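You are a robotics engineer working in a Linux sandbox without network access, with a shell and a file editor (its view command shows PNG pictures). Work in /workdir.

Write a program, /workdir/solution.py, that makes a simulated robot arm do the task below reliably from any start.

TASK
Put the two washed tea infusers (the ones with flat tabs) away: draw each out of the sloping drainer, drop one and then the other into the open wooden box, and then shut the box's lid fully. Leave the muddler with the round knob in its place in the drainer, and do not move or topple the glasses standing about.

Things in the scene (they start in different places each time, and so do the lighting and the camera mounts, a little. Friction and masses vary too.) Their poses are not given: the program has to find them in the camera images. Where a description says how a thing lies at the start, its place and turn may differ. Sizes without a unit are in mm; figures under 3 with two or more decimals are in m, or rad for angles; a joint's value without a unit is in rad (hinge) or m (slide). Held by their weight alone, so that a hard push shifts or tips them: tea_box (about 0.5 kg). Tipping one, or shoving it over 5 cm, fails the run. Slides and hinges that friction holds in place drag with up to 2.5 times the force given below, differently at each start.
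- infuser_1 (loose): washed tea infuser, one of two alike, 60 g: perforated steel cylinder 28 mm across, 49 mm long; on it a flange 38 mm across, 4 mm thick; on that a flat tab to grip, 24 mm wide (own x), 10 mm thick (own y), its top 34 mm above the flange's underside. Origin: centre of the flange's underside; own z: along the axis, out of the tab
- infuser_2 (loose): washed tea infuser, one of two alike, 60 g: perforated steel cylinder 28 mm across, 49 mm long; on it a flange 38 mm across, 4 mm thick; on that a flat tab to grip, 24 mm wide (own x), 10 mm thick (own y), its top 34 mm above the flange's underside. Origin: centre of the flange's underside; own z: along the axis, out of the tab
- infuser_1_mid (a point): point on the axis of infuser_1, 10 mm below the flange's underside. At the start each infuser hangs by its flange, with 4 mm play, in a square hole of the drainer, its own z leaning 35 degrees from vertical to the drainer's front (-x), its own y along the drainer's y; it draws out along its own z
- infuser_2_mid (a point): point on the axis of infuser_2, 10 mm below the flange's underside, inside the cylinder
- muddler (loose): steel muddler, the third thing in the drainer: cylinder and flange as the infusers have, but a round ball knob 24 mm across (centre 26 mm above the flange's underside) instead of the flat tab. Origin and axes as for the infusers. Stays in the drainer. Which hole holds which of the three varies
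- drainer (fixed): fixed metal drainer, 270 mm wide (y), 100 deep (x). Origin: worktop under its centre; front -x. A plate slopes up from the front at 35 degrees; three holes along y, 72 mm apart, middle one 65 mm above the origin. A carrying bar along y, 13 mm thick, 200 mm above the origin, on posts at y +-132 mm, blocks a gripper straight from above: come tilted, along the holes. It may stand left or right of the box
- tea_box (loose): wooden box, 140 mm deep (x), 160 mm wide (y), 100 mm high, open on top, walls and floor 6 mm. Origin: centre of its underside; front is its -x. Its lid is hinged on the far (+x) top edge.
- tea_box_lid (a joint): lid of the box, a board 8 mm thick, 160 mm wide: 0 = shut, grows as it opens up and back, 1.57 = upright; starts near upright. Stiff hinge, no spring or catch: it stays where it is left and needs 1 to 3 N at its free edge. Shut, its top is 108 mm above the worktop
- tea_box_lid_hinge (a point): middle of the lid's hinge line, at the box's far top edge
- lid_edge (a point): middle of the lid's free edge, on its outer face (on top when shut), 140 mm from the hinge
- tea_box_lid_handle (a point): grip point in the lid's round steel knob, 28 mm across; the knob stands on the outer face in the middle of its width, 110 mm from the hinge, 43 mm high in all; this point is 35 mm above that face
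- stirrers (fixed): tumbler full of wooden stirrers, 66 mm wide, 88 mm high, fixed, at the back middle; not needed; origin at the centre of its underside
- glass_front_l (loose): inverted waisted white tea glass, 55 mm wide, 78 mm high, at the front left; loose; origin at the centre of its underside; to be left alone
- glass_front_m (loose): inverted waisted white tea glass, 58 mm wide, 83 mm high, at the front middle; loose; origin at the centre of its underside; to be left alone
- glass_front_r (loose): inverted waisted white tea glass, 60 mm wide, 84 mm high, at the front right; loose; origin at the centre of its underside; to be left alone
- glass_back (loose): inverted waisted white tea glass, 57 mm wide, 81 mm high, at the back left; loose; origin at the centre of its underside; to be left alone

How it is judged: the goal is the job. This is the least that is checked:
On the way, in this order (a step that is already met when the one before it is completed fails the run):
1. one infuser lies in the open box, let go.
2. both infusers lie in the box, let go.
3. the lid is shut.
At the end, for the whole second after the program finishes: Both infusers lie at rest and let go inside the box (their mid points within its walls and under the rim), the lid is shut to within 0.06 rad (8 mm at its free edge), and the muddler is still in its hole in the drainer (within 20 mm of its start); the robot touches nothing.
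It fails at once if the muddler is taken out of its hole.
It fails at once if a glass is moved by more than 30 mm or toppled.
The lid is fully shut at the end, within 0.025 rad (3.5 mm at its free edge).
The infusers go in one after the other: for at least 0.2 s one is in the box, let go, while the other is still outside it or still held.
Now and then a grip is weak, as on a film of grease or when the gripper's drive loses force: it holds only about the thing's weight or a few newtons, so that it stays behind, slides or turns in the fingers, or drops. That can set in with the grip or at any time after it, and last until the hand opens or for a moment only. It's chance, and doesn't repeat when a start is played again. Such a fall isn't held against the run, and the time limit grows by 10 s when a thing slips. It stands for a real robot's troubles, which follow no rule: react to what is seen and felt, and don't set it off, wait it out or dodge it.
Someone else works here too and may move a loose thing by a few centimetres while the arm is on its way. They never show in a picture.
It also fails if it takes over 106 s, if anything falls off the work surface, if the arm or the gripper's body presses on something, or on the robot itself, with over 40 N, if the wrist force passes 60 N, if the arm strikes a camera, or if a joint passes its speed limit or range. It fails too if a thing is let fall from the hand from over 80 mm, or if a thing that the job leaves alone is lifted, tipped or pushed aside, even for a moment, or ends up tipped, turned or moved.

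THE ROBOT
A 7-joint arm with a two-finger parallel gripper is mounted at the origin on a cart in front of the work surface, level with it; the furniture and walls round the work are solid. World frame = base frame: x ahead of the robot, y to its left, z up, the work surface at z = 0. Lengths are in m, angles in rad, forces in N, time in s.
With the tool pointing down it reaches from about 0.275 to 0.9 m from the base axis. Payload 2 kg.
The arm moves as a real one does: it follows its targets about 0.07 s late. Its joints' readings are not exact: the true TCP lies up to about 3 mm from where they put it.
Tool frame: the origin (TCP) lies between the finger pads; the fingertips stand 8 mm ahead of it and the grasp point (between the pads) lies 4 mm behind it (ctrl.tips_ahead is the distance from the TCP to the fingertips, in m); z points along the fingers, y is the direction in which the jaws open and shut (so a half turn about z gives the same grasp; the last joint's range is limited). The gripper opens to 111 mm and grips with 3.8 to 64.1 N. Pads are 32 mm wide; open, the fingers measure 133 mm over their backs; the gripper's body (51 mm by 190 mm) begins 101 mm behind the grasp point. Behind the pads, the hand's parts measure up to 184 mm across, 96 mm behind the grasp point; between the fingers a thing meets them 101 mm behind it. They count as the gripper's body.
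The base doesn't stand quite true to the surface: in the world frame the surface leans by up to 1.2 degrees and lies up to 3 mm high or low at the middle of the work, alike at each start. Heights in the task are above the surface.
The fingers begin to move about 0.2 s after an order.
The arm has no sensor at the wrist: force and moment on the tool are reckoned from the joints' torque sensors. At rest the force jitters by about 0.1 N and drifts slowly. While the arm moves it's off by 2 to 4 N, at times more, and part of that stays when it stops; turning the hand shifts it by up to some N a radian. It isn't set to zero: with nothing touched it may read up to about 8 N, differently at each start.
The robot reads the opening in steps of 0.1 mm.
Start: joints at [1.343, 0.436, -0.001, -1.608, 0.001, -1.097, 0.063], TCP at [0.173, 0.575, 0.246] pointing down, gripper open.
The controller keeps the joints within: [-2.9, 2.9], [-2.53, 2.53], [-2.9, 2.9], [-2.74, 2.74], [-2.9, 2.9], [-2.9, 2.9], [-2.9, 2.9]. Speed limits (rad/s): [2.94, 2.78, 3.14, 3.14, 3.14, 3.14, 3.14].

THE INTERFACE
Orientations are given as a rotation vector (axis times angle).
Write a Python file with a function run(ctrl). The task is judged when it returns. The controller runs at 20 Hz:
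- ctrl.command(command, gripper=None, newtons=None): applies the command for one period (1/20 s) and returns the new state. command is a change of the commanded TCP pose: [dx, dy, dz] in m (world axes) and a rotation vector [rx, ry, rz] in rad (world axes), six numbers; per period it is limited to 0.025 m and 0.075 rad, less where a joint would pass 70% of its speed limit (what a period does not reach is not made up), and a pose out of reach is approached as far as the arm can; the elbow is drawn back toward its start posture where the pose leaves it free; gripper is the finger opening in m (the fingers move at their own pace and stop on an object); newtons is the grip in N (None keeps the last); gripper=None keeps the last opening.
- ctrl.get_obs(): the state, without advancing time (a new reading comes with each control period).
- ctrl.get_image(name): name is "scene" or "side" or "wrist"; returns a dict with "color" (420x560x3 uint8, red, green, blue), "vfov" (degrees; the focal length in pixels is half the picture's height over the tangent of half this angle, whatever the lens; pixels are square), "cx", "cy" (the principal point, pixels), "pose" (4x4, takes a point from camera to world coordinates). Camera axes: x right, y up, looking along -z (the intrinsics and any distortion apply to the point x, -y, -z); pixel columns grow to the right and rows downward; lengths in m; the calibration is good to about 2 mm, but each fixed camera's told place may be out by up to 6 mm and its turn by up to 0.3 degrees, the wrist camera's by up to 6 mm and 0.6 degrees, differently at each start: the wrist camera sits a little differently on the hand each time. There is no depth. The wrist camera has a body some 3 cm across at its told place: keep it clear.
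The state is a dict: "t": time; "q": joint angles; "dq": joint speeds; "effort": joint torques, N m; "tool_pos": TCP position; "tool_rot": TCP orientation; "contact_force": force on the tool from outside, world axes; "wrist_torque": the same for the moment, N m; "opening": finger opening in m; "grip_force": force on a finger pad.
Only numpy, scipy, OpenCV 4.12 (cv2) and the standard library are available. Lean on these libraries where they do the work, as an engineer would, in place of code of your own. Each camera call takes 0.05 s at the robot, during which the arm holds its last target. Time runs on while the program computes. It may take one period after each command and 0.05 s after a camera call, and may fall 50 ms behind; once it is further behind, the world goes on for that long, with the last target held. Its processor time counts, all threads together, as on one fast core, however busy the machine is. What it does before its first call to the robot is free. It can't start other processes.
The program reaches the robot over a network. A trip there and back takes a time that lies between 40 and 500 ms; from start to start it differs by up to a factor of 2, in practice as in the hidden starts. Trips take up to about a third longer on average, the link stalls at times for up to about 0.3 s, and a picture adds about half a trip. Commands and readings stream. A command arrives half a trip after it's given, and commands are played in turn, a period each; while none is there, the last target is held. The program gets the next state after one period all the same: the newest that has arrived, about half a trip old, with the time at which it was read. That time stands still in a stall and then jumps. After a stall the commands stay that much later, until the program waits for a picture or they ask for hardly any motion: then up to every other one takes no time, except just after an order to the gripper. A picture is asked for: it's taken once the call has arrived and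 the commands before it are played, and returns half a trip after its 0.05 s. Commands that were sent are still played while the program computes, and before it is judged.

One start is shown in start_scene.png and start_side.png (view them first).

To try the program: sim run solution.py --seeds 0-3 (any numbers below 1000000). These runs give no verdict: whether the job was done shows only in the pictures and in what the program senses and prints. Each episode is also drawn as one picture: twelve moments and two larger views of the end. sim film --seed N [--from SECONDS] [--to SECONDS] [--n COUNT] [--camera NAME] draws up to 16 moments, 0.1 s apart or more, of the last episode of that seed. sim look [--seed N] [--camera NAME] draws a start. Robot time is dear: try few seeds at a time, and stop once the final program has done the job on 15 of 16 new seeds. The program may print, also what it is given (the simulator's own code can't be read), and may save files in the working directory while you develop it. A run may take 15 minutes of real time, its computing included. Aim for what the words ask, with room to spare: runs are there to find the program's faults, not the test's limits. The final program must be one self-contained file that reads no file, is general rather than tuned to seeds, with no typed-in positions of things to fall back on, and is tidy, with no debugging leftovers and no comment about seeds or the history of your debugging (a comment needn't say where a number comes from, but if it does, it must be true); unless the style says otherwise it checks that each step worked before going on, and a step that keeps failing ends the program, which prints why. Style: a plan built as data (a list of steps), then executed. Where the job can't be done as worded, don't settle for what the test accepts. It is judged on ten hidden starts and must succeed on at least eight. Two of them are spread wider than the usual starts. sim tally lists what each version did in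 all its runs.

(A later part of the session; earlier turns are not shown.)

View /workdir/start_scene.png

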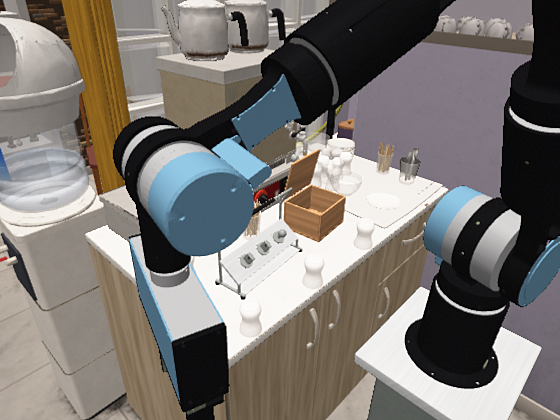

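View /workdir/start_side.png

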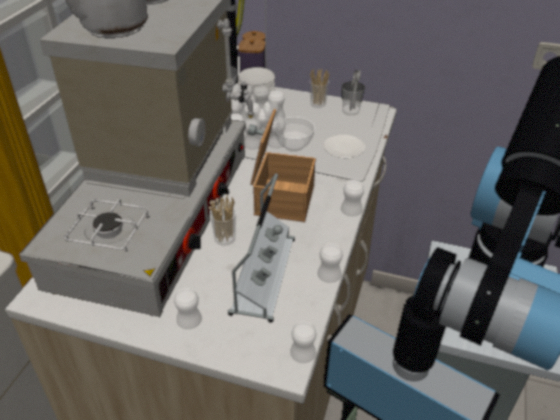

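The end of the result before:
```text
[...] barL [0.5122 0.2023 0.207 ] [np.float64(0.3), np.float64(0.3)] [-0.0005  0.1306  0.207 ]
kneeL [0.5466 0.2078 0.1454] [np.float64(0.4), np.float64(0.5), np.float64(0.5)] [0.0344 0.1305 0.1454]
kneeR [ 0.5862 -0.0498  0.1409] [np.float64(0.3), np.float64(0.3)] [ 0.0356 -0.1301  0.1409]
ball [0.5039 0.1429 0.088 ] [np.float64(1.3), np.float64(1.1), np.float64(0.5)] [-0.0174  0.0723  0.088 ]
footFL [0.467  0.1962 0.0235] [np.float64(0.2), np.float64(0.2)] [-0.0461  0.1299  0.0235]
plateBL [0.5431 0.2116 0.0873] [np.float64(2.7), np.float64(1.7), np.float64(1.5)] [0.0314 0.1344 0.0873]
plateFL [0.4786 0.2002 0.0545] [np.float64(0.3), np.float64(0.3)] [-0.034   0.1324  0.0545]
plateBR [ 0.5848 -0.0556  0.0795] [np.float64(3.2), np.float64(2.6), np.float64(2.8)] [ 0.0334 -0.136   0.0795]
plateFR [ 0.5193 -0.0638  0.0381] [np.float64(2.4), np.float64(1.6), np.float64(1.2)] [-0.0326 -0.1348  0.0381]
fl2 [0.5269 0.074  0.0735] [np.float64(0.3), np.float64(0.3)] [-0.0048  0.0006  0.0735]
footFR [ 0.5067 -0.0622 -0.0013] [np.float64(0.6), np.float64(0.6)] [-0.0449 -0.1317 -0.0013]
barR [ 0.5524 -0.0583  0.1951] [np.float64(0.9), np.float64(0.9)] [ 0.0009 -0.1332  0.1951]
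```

```bash
cd /workdir; mkdir -p data/w; for s in $(seq 0 39); do f=$(sim look --seed $s --camera wrist | cut -d' ' -f2); mv $f data/w/$s.png; done; python3 -c "
import pickle,cv2,numpy as np
from dev.show import grid
I=[]
for s in 0,1,5:
  im=cv2.imread(f'data/w/{s}.png'); im=(255*(im/255.)**0.6).astype('u1')
  I.append(cv2.resize(im[210:380,50:520],None,fx=4,fy=4,interpolation=cv2.INTER_CUBIC))
cv2.imwrite('data/z.png',grid(I,1))
cv2.imwrite('data/m.png',grid([cv2.resize(cv2.imread(f'data/w/{s}.png'),None,fx=.5,fy=.5) for s in range(36)],6))"
```

View /workdir/data/z.png

View /workdir/data/m.png

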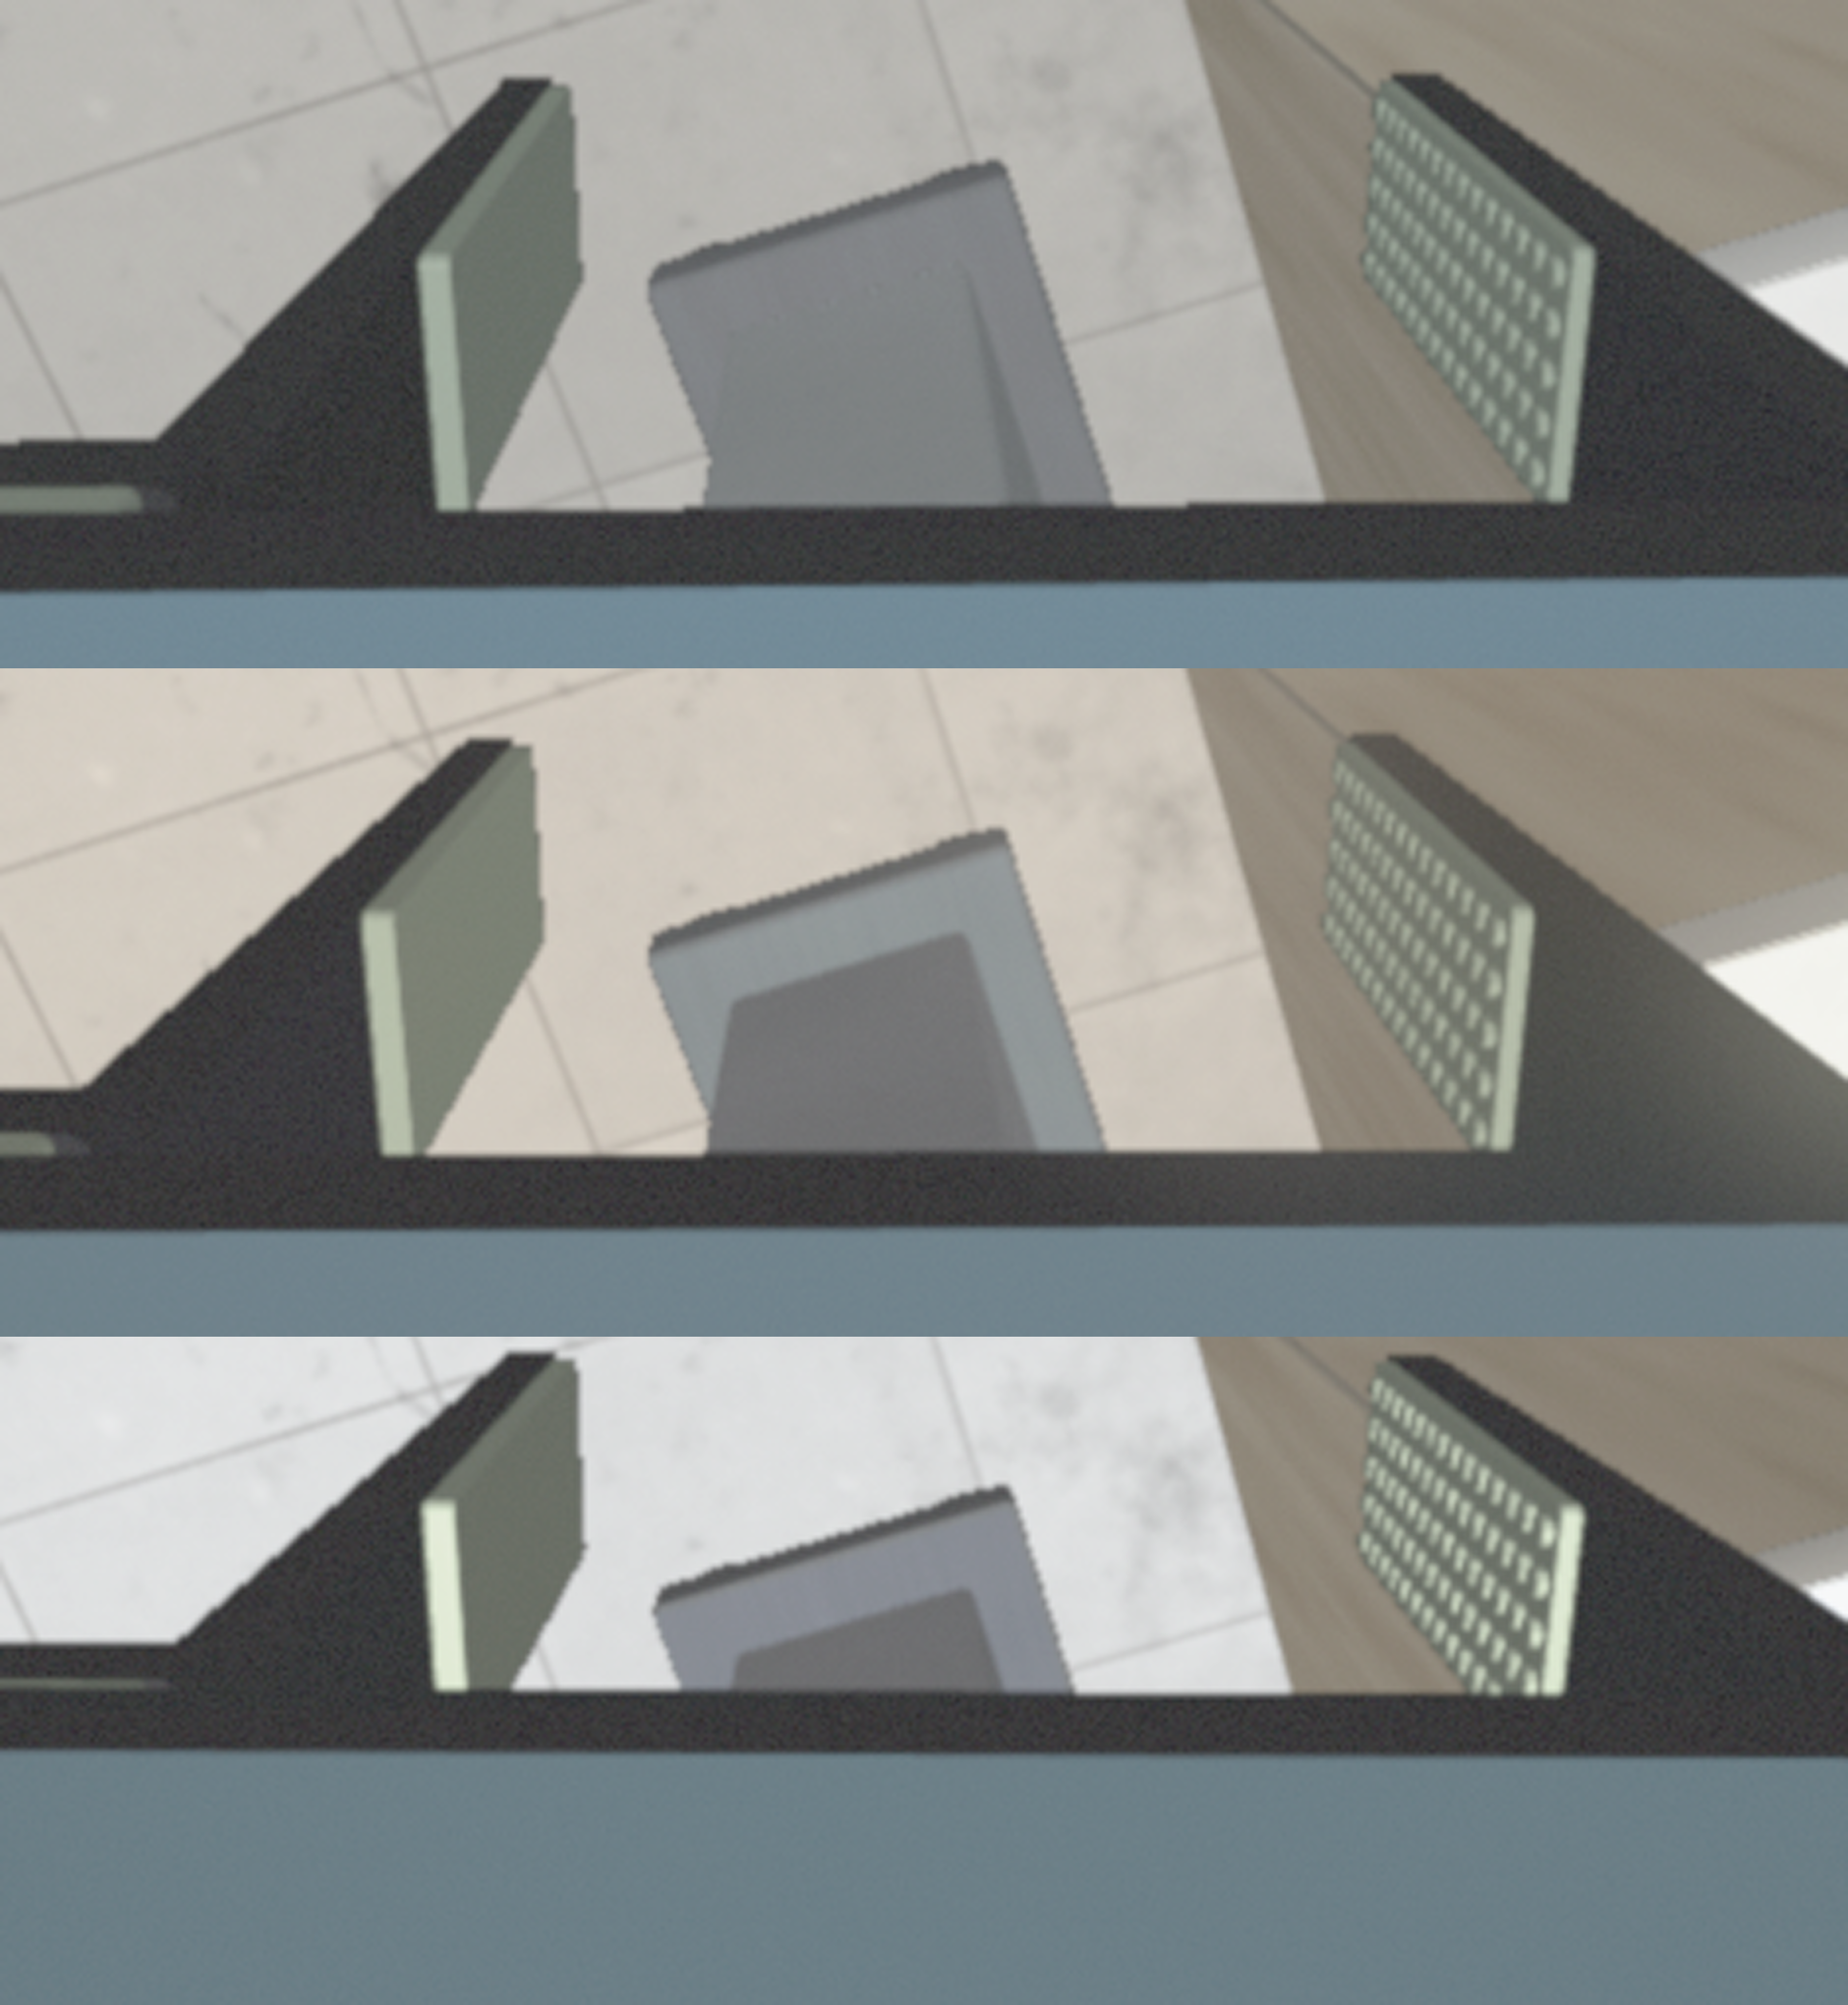

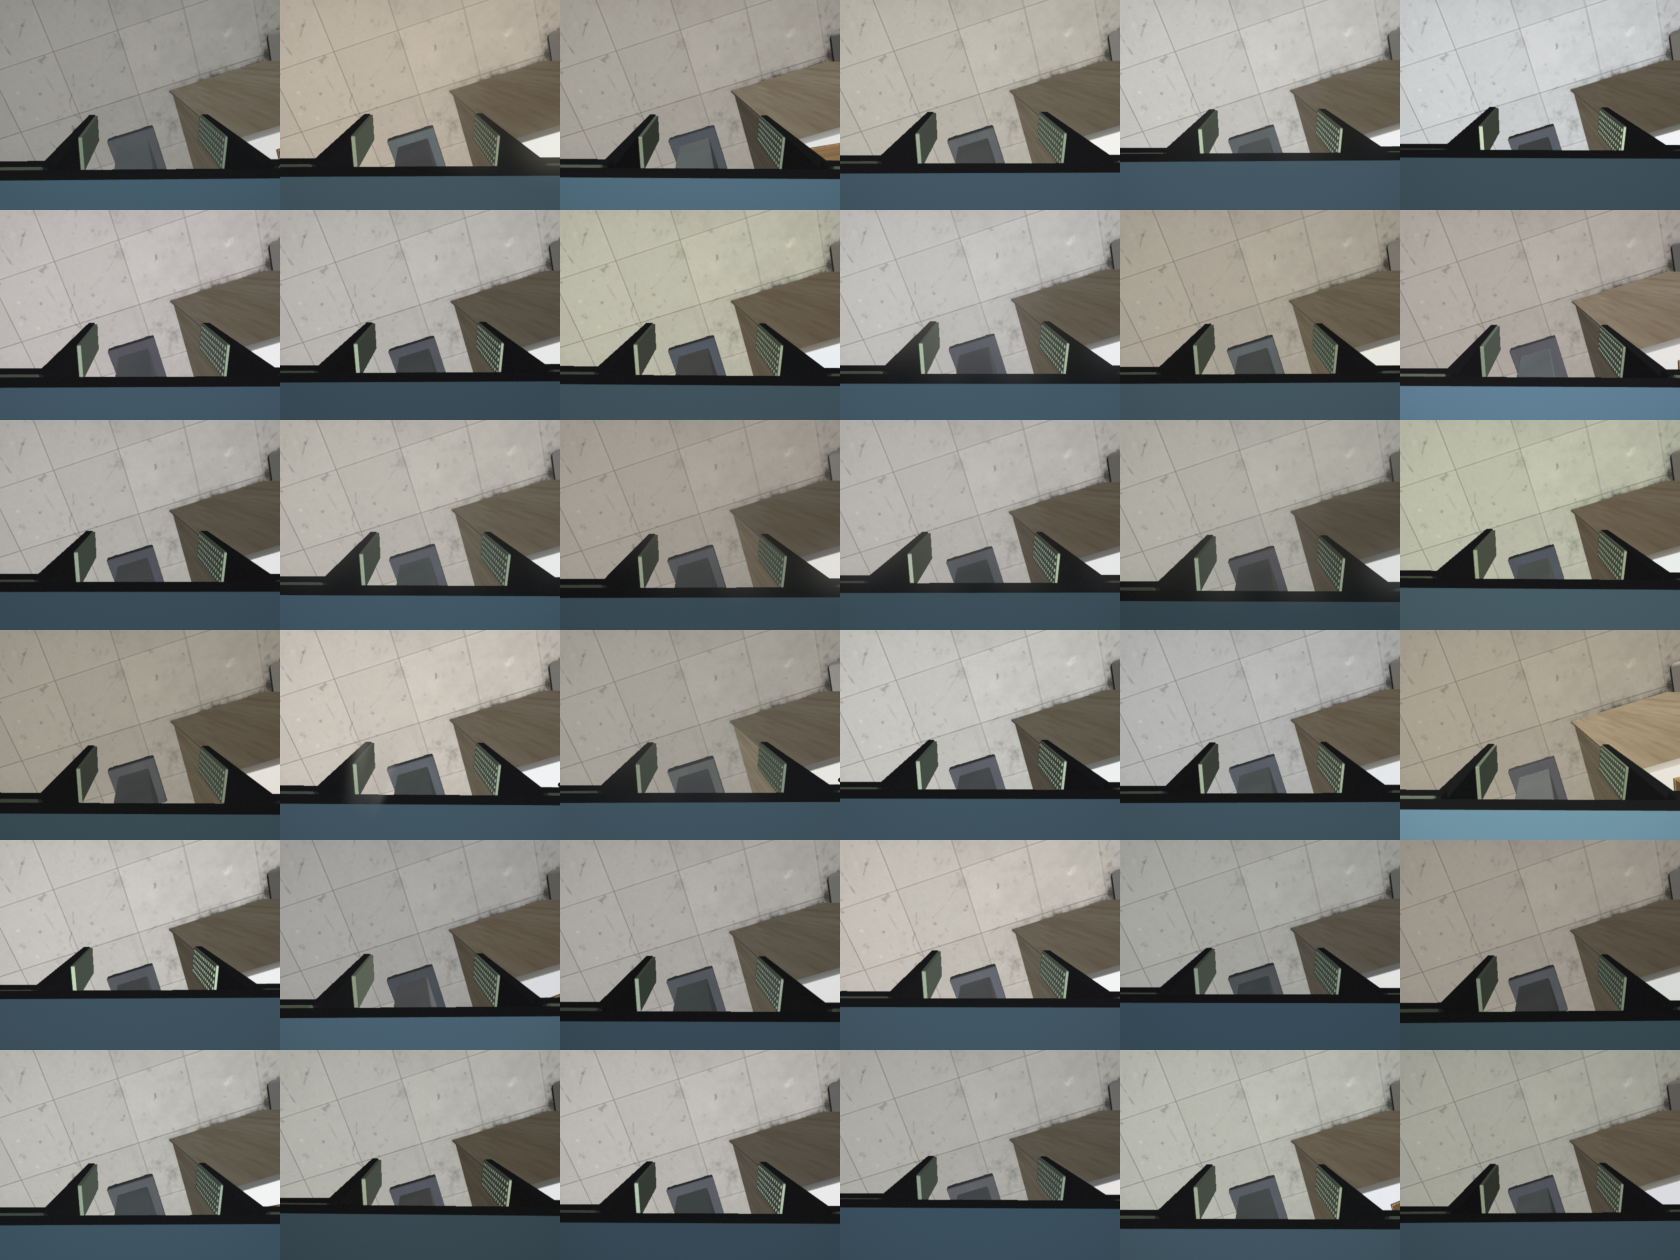

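```bash
cd /workdir; cat > dev/handcal.py <<'E'
import numpy as np,cv2,pickle
from scipy.spatial.transform import Rotation as R
from scipy.optimize import least_squares
np.set_printoptions(precision=4,suppress=True,linewidth=170)
f=210/np.tan(np.radians(59.033148770080984/2));cx,cy=277.1149757778725,204.90708162091263
R0=R.from_matrix([[0,.9746,.2238],[1,0,0],[0,.2238,-.9746]]);t0=np.array([.0703,-.009,-.1893])
def proj(P,d):
    c=(P-t0-d[:3])@(R.from_rotvec(d[3:])*R0).as_matrix()
    return np.stack([cx+f*c[...,0]/-c[...,2],cy+f*c[...,1]/c[...,2]],-1)
def back(u,v,ax,val,d):
    r=(R.from_rotvec(d[3:])*R0).apply([(u-cx)/f,-(v-cy)/f,-1]);o=t0+d[:3];return o+r*(val-o[ax])/r[ax]
k=1880/1848/4
Z=lambda u,v:(50+u*k-.375,210+v*k-.375)
h=.05557
known=np.array([[.016,-h,.008],[-.016,-h,.008],[.016,h,.008],[-.016,h,.008]]);px=np.array([Z(570,88),Z(583,280),Z(1375,92),Z(1362,272)])
print(px,proj(known,np.zeros(6)))
d=least_squares(lambda d:np.r_[(proj(known,d)-px).ravel(),d/[.003,.003,.003,.005,.005,.005]],np.zeros(6)).x;print(d,proj(known,d)-px)
for n,u,v,ax,val in [('Ltip out',503,80,0,.016),('Ltip in',550,80,0,.016),('Lbase',160,438,0,.016),('Lpadback out',420,258,0,.016),('Lpadback in',450,258,0,.016),('Lpad low',438,505,1,-h-.003),('Lfar',478,505,1,-h),
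 ('Rtip out',1438,75,0,.016),('Rtip in',1393,75,0,.016),('Rbase',1845,365,0,.016),('Rpadback',1595,250,0,.016),('Rlow',1567,500,1,h+.003),('Rfar',1535,498,1,h),('body',900,507,0,.0255),('blue',900,584,0,.0255),('rail',80,440,0,.016)]:
    print(n,back(*Z(u,v),ax,val,d))
E
python3 dev/handcal.py
```

```text
[[194.5925 232.006 ]
 [197.8988 280.8371]
 [399.3274 233.0233]
 [396.0211 278.8025]] [[192.6245 220.8098]
 [195.4841 274.9404]
 [394.2623 220.8098]
 [390.2975 274.9404]]
[ 0.0042 -0.0017  0.0023  0.0007 -0.0007  0.0019] [[ 1.1477 -2.7726]
 [ 0.7267  2.5463]
 [-0.6306 -4.1176]
 [-1.3713  4.2962]]
Ltip out [ 0.016  -0.0652  0.0067]
Ltip in [ 0.016  -0.0587  0.0066]
Lbase [ 0.016  -0.0667 -0.0869]
Lpadback out [ 0.016  -0.0575 -0.0536]
Lpadback in [ 0.016  -0.0546 -0.0536]
Lpad low [-0.0127 -0.0586 -0.0512]
Lfar [-0.015  -0.0556 -0.0475]
Rtip out [0.016  0.0648 0.0083]
Rtip in [0.016  0.0585 0.0084]
Rbase [ 0.016   0.0682 -0.0758]
Rpadback [ 0.016   0.0585 -0.0521]
Rlow [-0.0118  0.0586 -0.052 ]
Rfar [-0.012   0.0556 -0.0513]
body [ 0.0255 -0.0106 -0.1109]
blue [ 0.0255 -0.0106 -0.1181]
rail [ 0.016  -0.0726 -0.0872]
```

```bash
cd /workdir; cat >> dev/handcal.py <<'E'
print('----')
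def lines(g):
    w,zt,zb,yo1,yo2,wo,yp,xb,zbd,xb2,zb2,wp,ztf,yr,w2=g
    L=[]
    for s in -1,1:
        L+=[([wo,s*yo1,0.003],[wo,s*yo2,-.07],1*s),   # finger back
            ([wp,s*yp,0.0],[wp,s*yp,-.048],-s),   # pad against finger
            ([w-.002,s*yp,zb],[-.002,s*yp,zb],-s),   # pad heel
            ([w-.003,s*(h if s<0 else yr),zt],[-w+.003,s*(h if s<0 else yr),zt],-s*0),
            ([-w2,s*(h if s<0 else yr),0.003],[-w2,s*(h if s<0 else yr),-.03],0),
            ([wo,s*.060,ztf],[wo,s*.0635,ztf],0)]
    L+=[([xb,-.025,zbd],[xb,.025,zbd],0),([xb2,-.04,zb2],[xb2,.04,zb2],0)]
    return L
N=[10,8,6,6,6,3]*2+[10,12]
def pts(g):
    P=[];T=[]
    for (a,b,_),n in zip(lines(g),N):
        a=np.array(a);b=np.array(b);P.append(np.linspace(a,b,n));T.append(np.tile((b-a)/np.linalg.norm(b-a),(n,1)))
    return np.vstack(P),np.vstack(T)
g0=np.array([.0138,.007,-.052,.065,.067,.0138,.0585,.0255,-.111,.0255,-.118,.0138,.008,h,.0138]);g=g0.copy()
ims=[cv2.GaussianBlur(cv2.imread(f'data/w/{s}.png').astype('f4'),(0,0),.7) for s in range(40)]
def search(im,P,T,d,reach):
    uv=proj(P,d);t=proj(P+T*1e-3,d)-uv;t/=np.linalg.norm(t,axis=1)[:,None];n=t[:,::-1]*[1,-1]
    st=np.arange(-reach-.5,reach+.51,.25);G=(uv[:,None]+st[None,:,None]*n[:,None]).astype('f4')
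    pr=cv2.remap(im,G[...,0],G[...,1],cv2.INTER_LINEAR,borderMode=cv2.BORDER_REPLICATE);gr=np.linalg.norm(pr[:,4:]-pr[:,:-4],axis=2);st=st[2:-2]
    k=(gr*np.exp(-.5*(st/reach)**2)).argmax(1);return uv+n*st[k][:,None],n,gr.max(1)
def score(im,P,T,d): return np.sqrt(search(im,P,T,d,1)[2]).mean()
sig=np.array([.003]*3+[.005]*3)
D=np.zeros((40,6));P,T=pts(g)
for i,im in enumerate(ims):
    C=[np.array([a,b,c,0,0,0]) for a in np.arange(-.007,.0071,.0005) for b in np.arange(-.007,.0071,.001) for c in (-.004,0,.004)]
    D[i]=max(C,key=lambda d:score(im,P,T,d))
for reach in 5,4,3,2,2,2:
    P,T=pts(g);M=[search(im,P,T,d,reach) for im,d in zip(ims,D)]
    def res(x):
        g=x[:15];P,T=pts(g);Dd=x[15:].reshape(-1,6)
        r=np.concatenate([((proj(P,d)-m[0])*m[1]).sum(1)/.4 for d,m in zip(Dd,M)])
        return np.r_[np.sign(r)*np.sqrt(2*np.log1p(r*r/2)),(Dd/sig).ravel(),(g-g0)/.01]
    r=least_squares(res,np.r_[g,D.ravel()],x_scale=1e-3,max_nfev=12);g=r.x[:15];D=r.x[15:].reshape(-1,6)
    print(reach,r.cost,g)
print(D*1e3,D.mean(0)*1e3,D.std(0)*1e3)
e=r.fun[:40*len(P)].reshape(40,-1);print(np.sqrt((e**2).mean(1)));print(np.round(e.mean(0),1))
out=[]
for i in 0,5,24:
    im=cv2.resize(cv2.imread(f'data/w/{i}.png'),None,fx=3,fy=3)
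    for u in proj(P,D[i]): cv2.circle(im,tuple(np.round((u+.5)*3-.5).astype(int)),2,(0,0,255),-1)
    out.append(im[600:1130])
cv2.imwrite('data/z.png',np.vstack(out))
E
time python3 dev/handcal.py | sed -n '/----/,$p'
```

View /workdir/data/z.png

```text
----
5 2889.9668930934 [ 0.0054  0.0057 -0.0565  0.0636  0.0656  0.0157  0.0575  0.0387 -0.1358  0.0398 -0.1425  0.015   0.0016  0.058   0.0155]
4 2473.4074012554665 [-0.0029  0.0059 -0.0546  0.0639  0.0661  0.0155  0.0579  0.0401 -0.1376  0.0411 -0.1439  0.0146  0.0035  0.058   0.0155]
3 1971.2296220621124 [ 0.0233  0.0057 -0.0529  0.0648  0.0668  0.0148  0.0585  0.0404 -0.1379  0.0413 -0.144   0.014   0.0061  0.0577  0.0154]
2 1850.7879670708694 [ 0.0366  0.0056 -0.0524  0.0651  0.067   0.0146  0.0587  0.0405 -0.1381  0.0413 -0.1439  0.0138  0.0069  0.0576  0.0153]
2 2005.194562785895 [ 0.0244  0.0053 -0.0516  0.0656  0.0675  0.0142  0.0591  0.0399 -0.1371  0.0408 -0.1431  0.0134  0.0082  0.0575  0.0152]
2 1794.7619220365477 [ 0.0244  0.0057 -0.0529  0.0649  0.0668  0.0148  0.0585  0.0409 -0.1389  0.0419 -0.1449  0.014   0.006   0.0577  0.0154]
[[  2.127   -2.6792   1.1746  -5.5788   2.4229   4.1808]
 [  1.7686   3.3108   0.5972  -3.6317  -0.7438   2.9165]
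 [  3.5041  -1.2426  -1.1451   3.1924  -0.0178  -4.8737]
 [ -0.428   -0.9624   2.6666  -3.7902  -3.1622   1.3564]
 [  0.2681  -0.721   -3.0841  -3.2326 -13.7971   4.9129]
 [ -4.3785  -1.8107  -1.813    1.6713  -4.5278  -3.6499]
 [ -2.5699  -2.9612   2.704   -4.6591  13.5772   0.8041]
 [ -0.1158   1.851    1.5685   2.0213  -1.6433   5.2363]
 [  1.064    1.9156   1.2136   4.0692  -1.8408  -4.3214]
 [ -1.7739  -2.7244  -0.0929   0.6626   4.9104   0.8669]
 [  3.1401   2.764   -2.6362  -5.4253  -3.7231   2.4208]
 [  3.9429  -0.5747  -2.4592   9.758   -0.4489   1.3633]
 [ -3.4427  -0.6267   3.2141  -4.2429   5.6756  -1.6564]
 [ -0.9603  -1.5768  -0.4898   7.906    2.5945   4.7639]
 [ -0.579   -2.3254  -1.1889  -3.7451  14.1383  -0.0822]
 [ -1.3957   4.3571   3.6352  -4.1969   0.7898  -0.8248]
 [  1.7662   0.5027   2.2933   1.5359   4.848   -2.9996]
 [ -5.147    0.5331   3.2218   3.1562   6.0751  -6.3914]
 [  0.581   -2.0202   2.4709  -2.293   13.0449  -4.3582]
 [  1.9022   2.0538   0.3345  -0.6409  -8.707   -7.5142]
 [ -0.5202  -0.6653   2.3793  -2.0128  -1.1793   2.7816]
 [ -3.5211  -0.3456   0.6089   2.6913   4.7541   0.3967]
 [  2.5886  -0.607   -1.482    1.1804  -9.381    5.5099]
 [ -1.4869  -0.6522   3.1489   4.8234  14.5147  -3.7915]
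 [ -2.2748   3.9718   0.3865  -3.3898 -19.6156   4.0227]
 [  2.2934   2.9473   0.4957  -4.9003  -3.7134   3.9666]
 [  2.9012  -0.0413   0.6004  -3.8411   6.7564  -5.5319]
 [  0.8154  -2.9157  -0.9956   6.4219 -12.5998   1.934 ]
 [ -0.1839   2.6157  -0.5496   2.2672 -21.7253   0.6743]
 [  0.8415  -0.0058   1.3365   1.6093  10.052    8.65  ]
 [  1.3647   0.0236  -4.6371  -1.4431   5.4754   5.1368]
 [ -1.7582  -4.1784   1.8124   6.9246 -12.5649  -5.8107]
 [ -1.593    1.0828  -0.5358  -1.4043   3.8946   2.4667]
 [ -4.4166  -0.2426  -1.251   -0.9896 -10.7344  -0.5738]
 [  2.9266   2.7215   0.1635   4.9878  -0.992    1.3313]
 [  3.5045  -1.3943  -3.6474  -2.689   -4.6067   6.1478]
 [ -1.5382  -2.7607  -3.1682  -2.2653  -1.4865   2.7635]
 [  0.0703   1.4984  -4.7849   3.1391   2.0297  -0.9882]
 [  1.896   -2.0018   1.1931  -1.0095   1.6881  -4.5324]
 [ -1.2644  -2.4475   1.0127   0.5158  -9.312    4.3463]] [-0.002  -0.1584  0.1068  0.0788 -0.732   0.5263] [2.3534 2.1204 2.186  3.9242 8.5372 3.9779]
[0.6996 0.7216 0.7637 0.7976 0.9963 0.9499 1.1489 0.8728 0.6996 1.056  0.6911 0.7706 1.0394 1.1491 1.066  0.8735 0.6866 1.0616 0.9755 0.7175 0.8806 1.0499 0.7433 1.1324
 1.036  0.7208 0.7263 0.8151 0.8376 1.1333 1.0217 0.9409 1.0734 1.0884 0.679  0.7724 0.9306 0.9818 0.7743 0.9272]
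[ 0.1 -0.   0.  -0.  -0.1  0.2  0.  -0.1 -0.1 -0.  -0.  -0.   0.1 -0.   0.1  0.   0.  -0.3 -1.9  0.2  0.1  0.4  0.4  0.3 -0.  -0.1  0.   0.2  0.1 -0.2  0.   0.  -0.
 -0.  -0.1 -0.   0.1  0.   0.1  0.   0.  -0.   0.  -0.1  0.  -0.  -0.  -0.1  0.1 -0.1 -0.  -0.1 -0.  -0.1 -0.  -0.   0.2 -0.3  0.2  0.1  0.1  0.  -0.1  0.2  0.6  0.2
 -0.3 -0.2 -0.3 -0.2 -0.  -0.6  0.4 -1.   0.8 -0.   0.1  0.1 -0.1  0.1 -0.2 -0.3 -0.   0.2  0.1 -0.3  0.1 -0.2 -0.2  0.1  0.  -0.1 -0.   0.   0.2 -0.  -0.2 -0.   0.1
  0.1]

real	1m0.771s
user	1m55.641s
sys	0m0.544s
```

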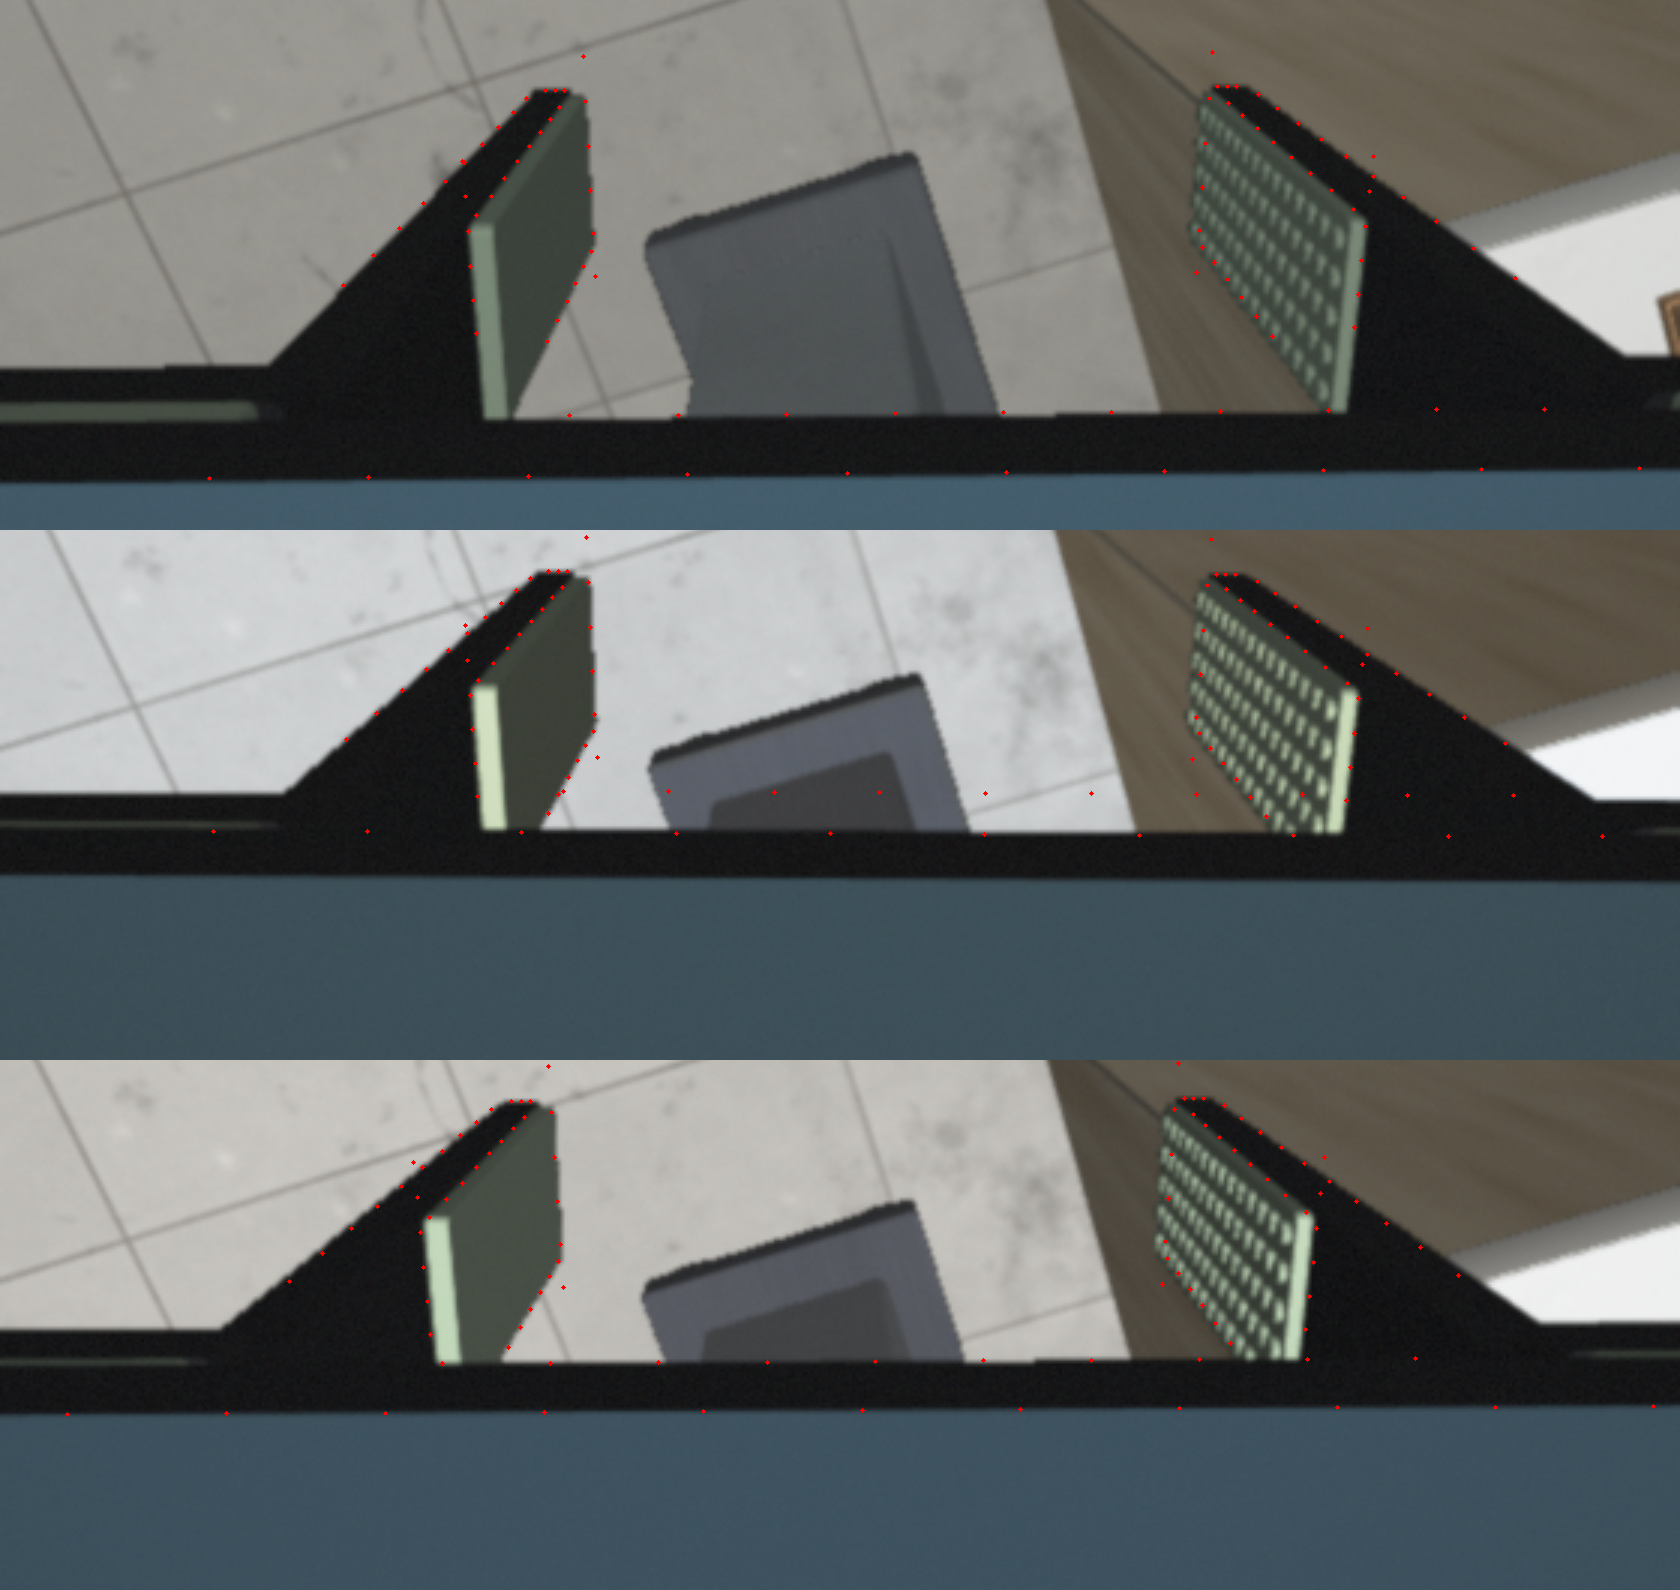

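```bash
cd /workdir; python3 - <<'E'
s=open('dev/handcal.py').read()
s=s.replace("([w-.002,s*yp,zb],[-.002,s*yp,zb],-s)","([.012,s*yp,zb],[.002,s*yp,zb],-s)").replace("([w-.003,s*(h if s<0 else yr),zt],[-w+.003,s*(h if s<0 else yr),zt],-s*0)","([.011,s*(h if s<0 else yr),zt],[-.011,s*(h if s<0 else yr),zt],0)")
s=s.replace("[-w2,s*(h if s<0 else yr),0.003]","[-w2,s*(h if s<0 else yr),0.0]").replace("-.03],0)","-.02],0)")
s=s.replace("[xb,-.025,zbd],[xb,.025,zbd]","[xb,-.018,zbd],[xb,.01,zbd]").replace("[xb2,-.04,zb2],[xb2,.04,zb2]","[xb2,-.035,zb2],[xb2,.02,zb2]")
s=s.replace("g0=np.array([.0138,.007,-.052,.065,.067,.0138,.0585,.0255,-.111,.0255,-.118,.0138,.008,h,.0138])","g0=np.array([.0138,.0057,-.0529,.0649,.0668,.0148,.0585,.0409,-.1389,.0419,-.1449,.014,.006,.0577,.0154])")
s=s.replace("    D[i]=max(C,key=lambda d:score(im,P,T,d))","    D[i]=max(C,key=lambda d:score(im,P[:-22],T[:-22],d))")
s=s.replace("for reach in 5,4,3,2,2,2:\n    P,T=pts(g);M=[search(im,P,T,d,reach) for im,d in zip(ims,D)]","""def search2(im,P,T,d,reach):
    m=list(search(im,P,T,d,reach));uv=proj(P,d)
    for j in range(len(P)-22,len(P)):
        u=int(uv[j,0]);col=im[:,u-2:u+3].mean(1);b=np.diff(col[:,0]-col[:,2]+col[:,0]);vb=300+b[300:400].argmax()
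        if j<len(P)-12: b=-np.diff(col.sum(1));v=vb-22+b[vb-22:vb-5].argmax()
        else: v=vb
        m[0][j]=u,v+.5+.5*(b[v-1]-b[v+1])/(b[v-1]-2*b[v]+b[v+1]);m[1][j]=0,1
    return m
for reach in 5,4,3,2,2:
    P,T=pts(g);M=[search2(im,P,T,d,reach) for im,d in zip(ims,D)]""")
open('dev/handcal.py','w').write(s)
E
time python3 dev/handcal.py | sed -n '/----/,$p'
```

```text
----
5 1594.4297198862039 [ 0.0138  0.0057 -0.0544  0.0644  0.0662  0.0155  0.0581  0.0263 -0.1159  0.0267 -0.1235  0.0147  0.0044  0.058   0.0152]
4 1082.4562978577862 [ 0.0138  0.0057 -0.0547  0.0641  0.066   0.0156  0.0579  0.0255 -0.1147  0.0258 -0.1222  0.0148  0.0039  0.058   0.0154]
3 941.2923034633858 [ 0.0138  0.0055 -0.0543  0.0643  0.0662  0.0154  0.0581  0.0254 -0.1145  0.0257 -0.122   0.0147  0.0044  0.0578  0.0153]
2 758.5226205254984 [ 0.0138  0.0055 -0.0541  0.0644  0.0662  0.0154  0.0582  0.0255 -0.1146  0.0258 -0.1221  0.0146  0.0045  0.0578  0.0153]
2 774.2812068204156 [ 0.0138  0.0055 -0.0541  0.0643  0.0662  0.0155  0.0581  0.0256 -0.1147  0.0259 -0.1223  0.0146  0.0044  0.0578  0.0153]
[[ 2.3461 -2.6826  0.8911 -5.835   2.4892  4.0418]
 [ 1.4976  3.783  -0.0001 -1.7502  2.4305  3.9847]
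 [ 3.7672 -0.8032 -1.6014  5.1077 -0.0128 -4.2085]
 [-1.2031 -0.8454  1.7862 -2.8981  3.1119  0.6901]
 [-2.2098 -0.2575 -5.3144 -1.5474  2.4431  5.6582]
 [-4.8187 -1.6621 -2.801   2.4003  0.0683 -3.8515]
 [-0.5963 -2.3257  3.5097 -2.3827  3.2865  2.4778]
 [-1.1539  1.735   0.4278  0.8856  6.4964  5.3219]
 [ 0.6352  2.0608  0.4964  4.4691  2.5264 -4.1437]
 [ 0.2049 -2.4362  1.3895  2.3201 -5.7675  0.1166]
 [ 2.4412  2.9405 -3.5783 -4.8776  2.2032  2.9129]
 [ 3.7021 -0.6612 -2.927   9.1738  2.4108  0.8922]
 [-2.6354 -0.4996  3.1714 -4.0275  2.6465 -1.7901]
 [ 0.3336 -2.6834  2.3585  5.1684 -5.0576 -0.6948]
 [ 2.1062 -2.1415  0.4216 -3.0805 -0.6002 -0.3731]
 [-2.3523  4.2193  2.5686 -5.2811  8.413  -1.2631]
 [ 2.2544  0.877   2.2076  3.0399  3.3258 -2.2339]
 [-3.8609  0.8111  3.407   4.1335  0.0241 -5.872 ]
 [ 2.8419 -1.3518  3.271   0.8886  1.1573 -4.0347]
 [ 1.5841  1.9934 -0.2455 -1.0552 -5.1063 -7.9848]
 [-1.5415 -1.0444  1.3644 -4.2131  6.8795  1.8139]
 [-2.2171  0.1969  1.0528  4.931  -1.2771  1.224 ]
 [ 2.0499 -0.4835 -2.3346  2.1367 -4.4391  4.5214]
 [ 0.3164 -0.3657  3.8055  5.2161  5.198  -2.4321]
 [-4.7444  3.9433 -2.2069 -3.5871 -3.0584  3.6511]
 [ 2.4231  3.1006  0.0589 -4.2765 -2.8572  3.6578]
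 [ 3.3708 -0.0585  0.453  -4.1579  5.4083 -5.8903]
 [-0.6024 -2.8526 -2.4202  6.3422 -2.5302  1.9135]
 [-2.1288  2.5615 -2.1975  2.3223 -8.6041 -0.0982]
 [ 2.7555 -0.3897  2.1249 -1.2831  0.1897  8.7589]
 [ 3.4604 -1.1636 -2.6783 -5.9122 -6.0604  1.3658]
 [-3.7089 -3.8748  0.0979  8.3614  1.0489 -6.1742]
 [-1.1248 -0.5069  1.9905 -3.6141  1.149  -7.2365]
 [-5.5393 -1.2238 -1.0526 -2.3488 -3.1388 -7.164 ]
 [ 3.0659  2.7347 -0.0169  4.8072 -0.2643  1.1612]
 [ 2.7499 -1.5518 -4.802  -4.0162  1.6527  6.0905]
 [-0.3621 -2.6191 -2.849  -1.888  -6.7147  2.376 ]
 [ 1.5964  1.4779 -3.9933  2.8898 -5.262  -0.8976]
 [ 2.0035 -1.7446  0.8806  0.3012  2.3904 -4.9682]
 [-3.2862 -2.6008 -0.651   0.3067  4.3601  3.2665]] [ 0.0855 -0.1599 -0.0984  0.1792  0.264  -0.1354] [2.6294 2.1083 2.4067 4.0961 4.0085 4.1208]
[0.6019 0.5991 0.5423 0.5934 0.5189 0.596  0.6452 0.5879 0.6159 0.5889 0.6231 0.5562 0.5429 0.6602 0.5192 0.6442 0.6356 0.4963 0.4346 0.5985 0.7382 0.5763 0.5852 0.5721
 0.6089 0.6133 0.5687 0.5605 0.5727 0.5515 0.6403 0.5963 0.5395 0.5804 0.6185 0.5516 0.5954 0.5364 0.6056 0.5658]
[-0.   0.   0.   0.  -0.   0.  -0.   0.  -0.1 -0.   0.   0.   0.   0.  -0.  -0.1 -0.1 -0.  -0.2  0.1  0.1 -0.2  0.2  0.1 -0.1 -0.1 -0.1 -0.1 -0.1 -0.1  0.2  0.1  0.1
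 -0.  -0.   0.1 -0.   0.  -0.   0.1  0.  -0.1  0.1 -0.1  0.   0.  -0.1 -0.2  0.1 -0.1 -0.1 -0.  -0.1  0.  -0.   0.1  0.   0.2 -0.2  0.1 -0.1  0.1  0.   0.4 -1.4  0.2
 -1.2  0.1 -2.   0.5  0.5  0.4  0.1 -0.2 -0.7 -0.  -0.   0.  -0.   0.1  0.1  0.1  0.1  0.2  0.1 -0.2 -0.3 -0.4 -0.1 -0.1 -0.1 -0.   0.1  0.   0.1  0.1 -0.  -0.   0.
  0.1]

real	0m42.411s
user	1m15.385s
sys	0m0.450s
```

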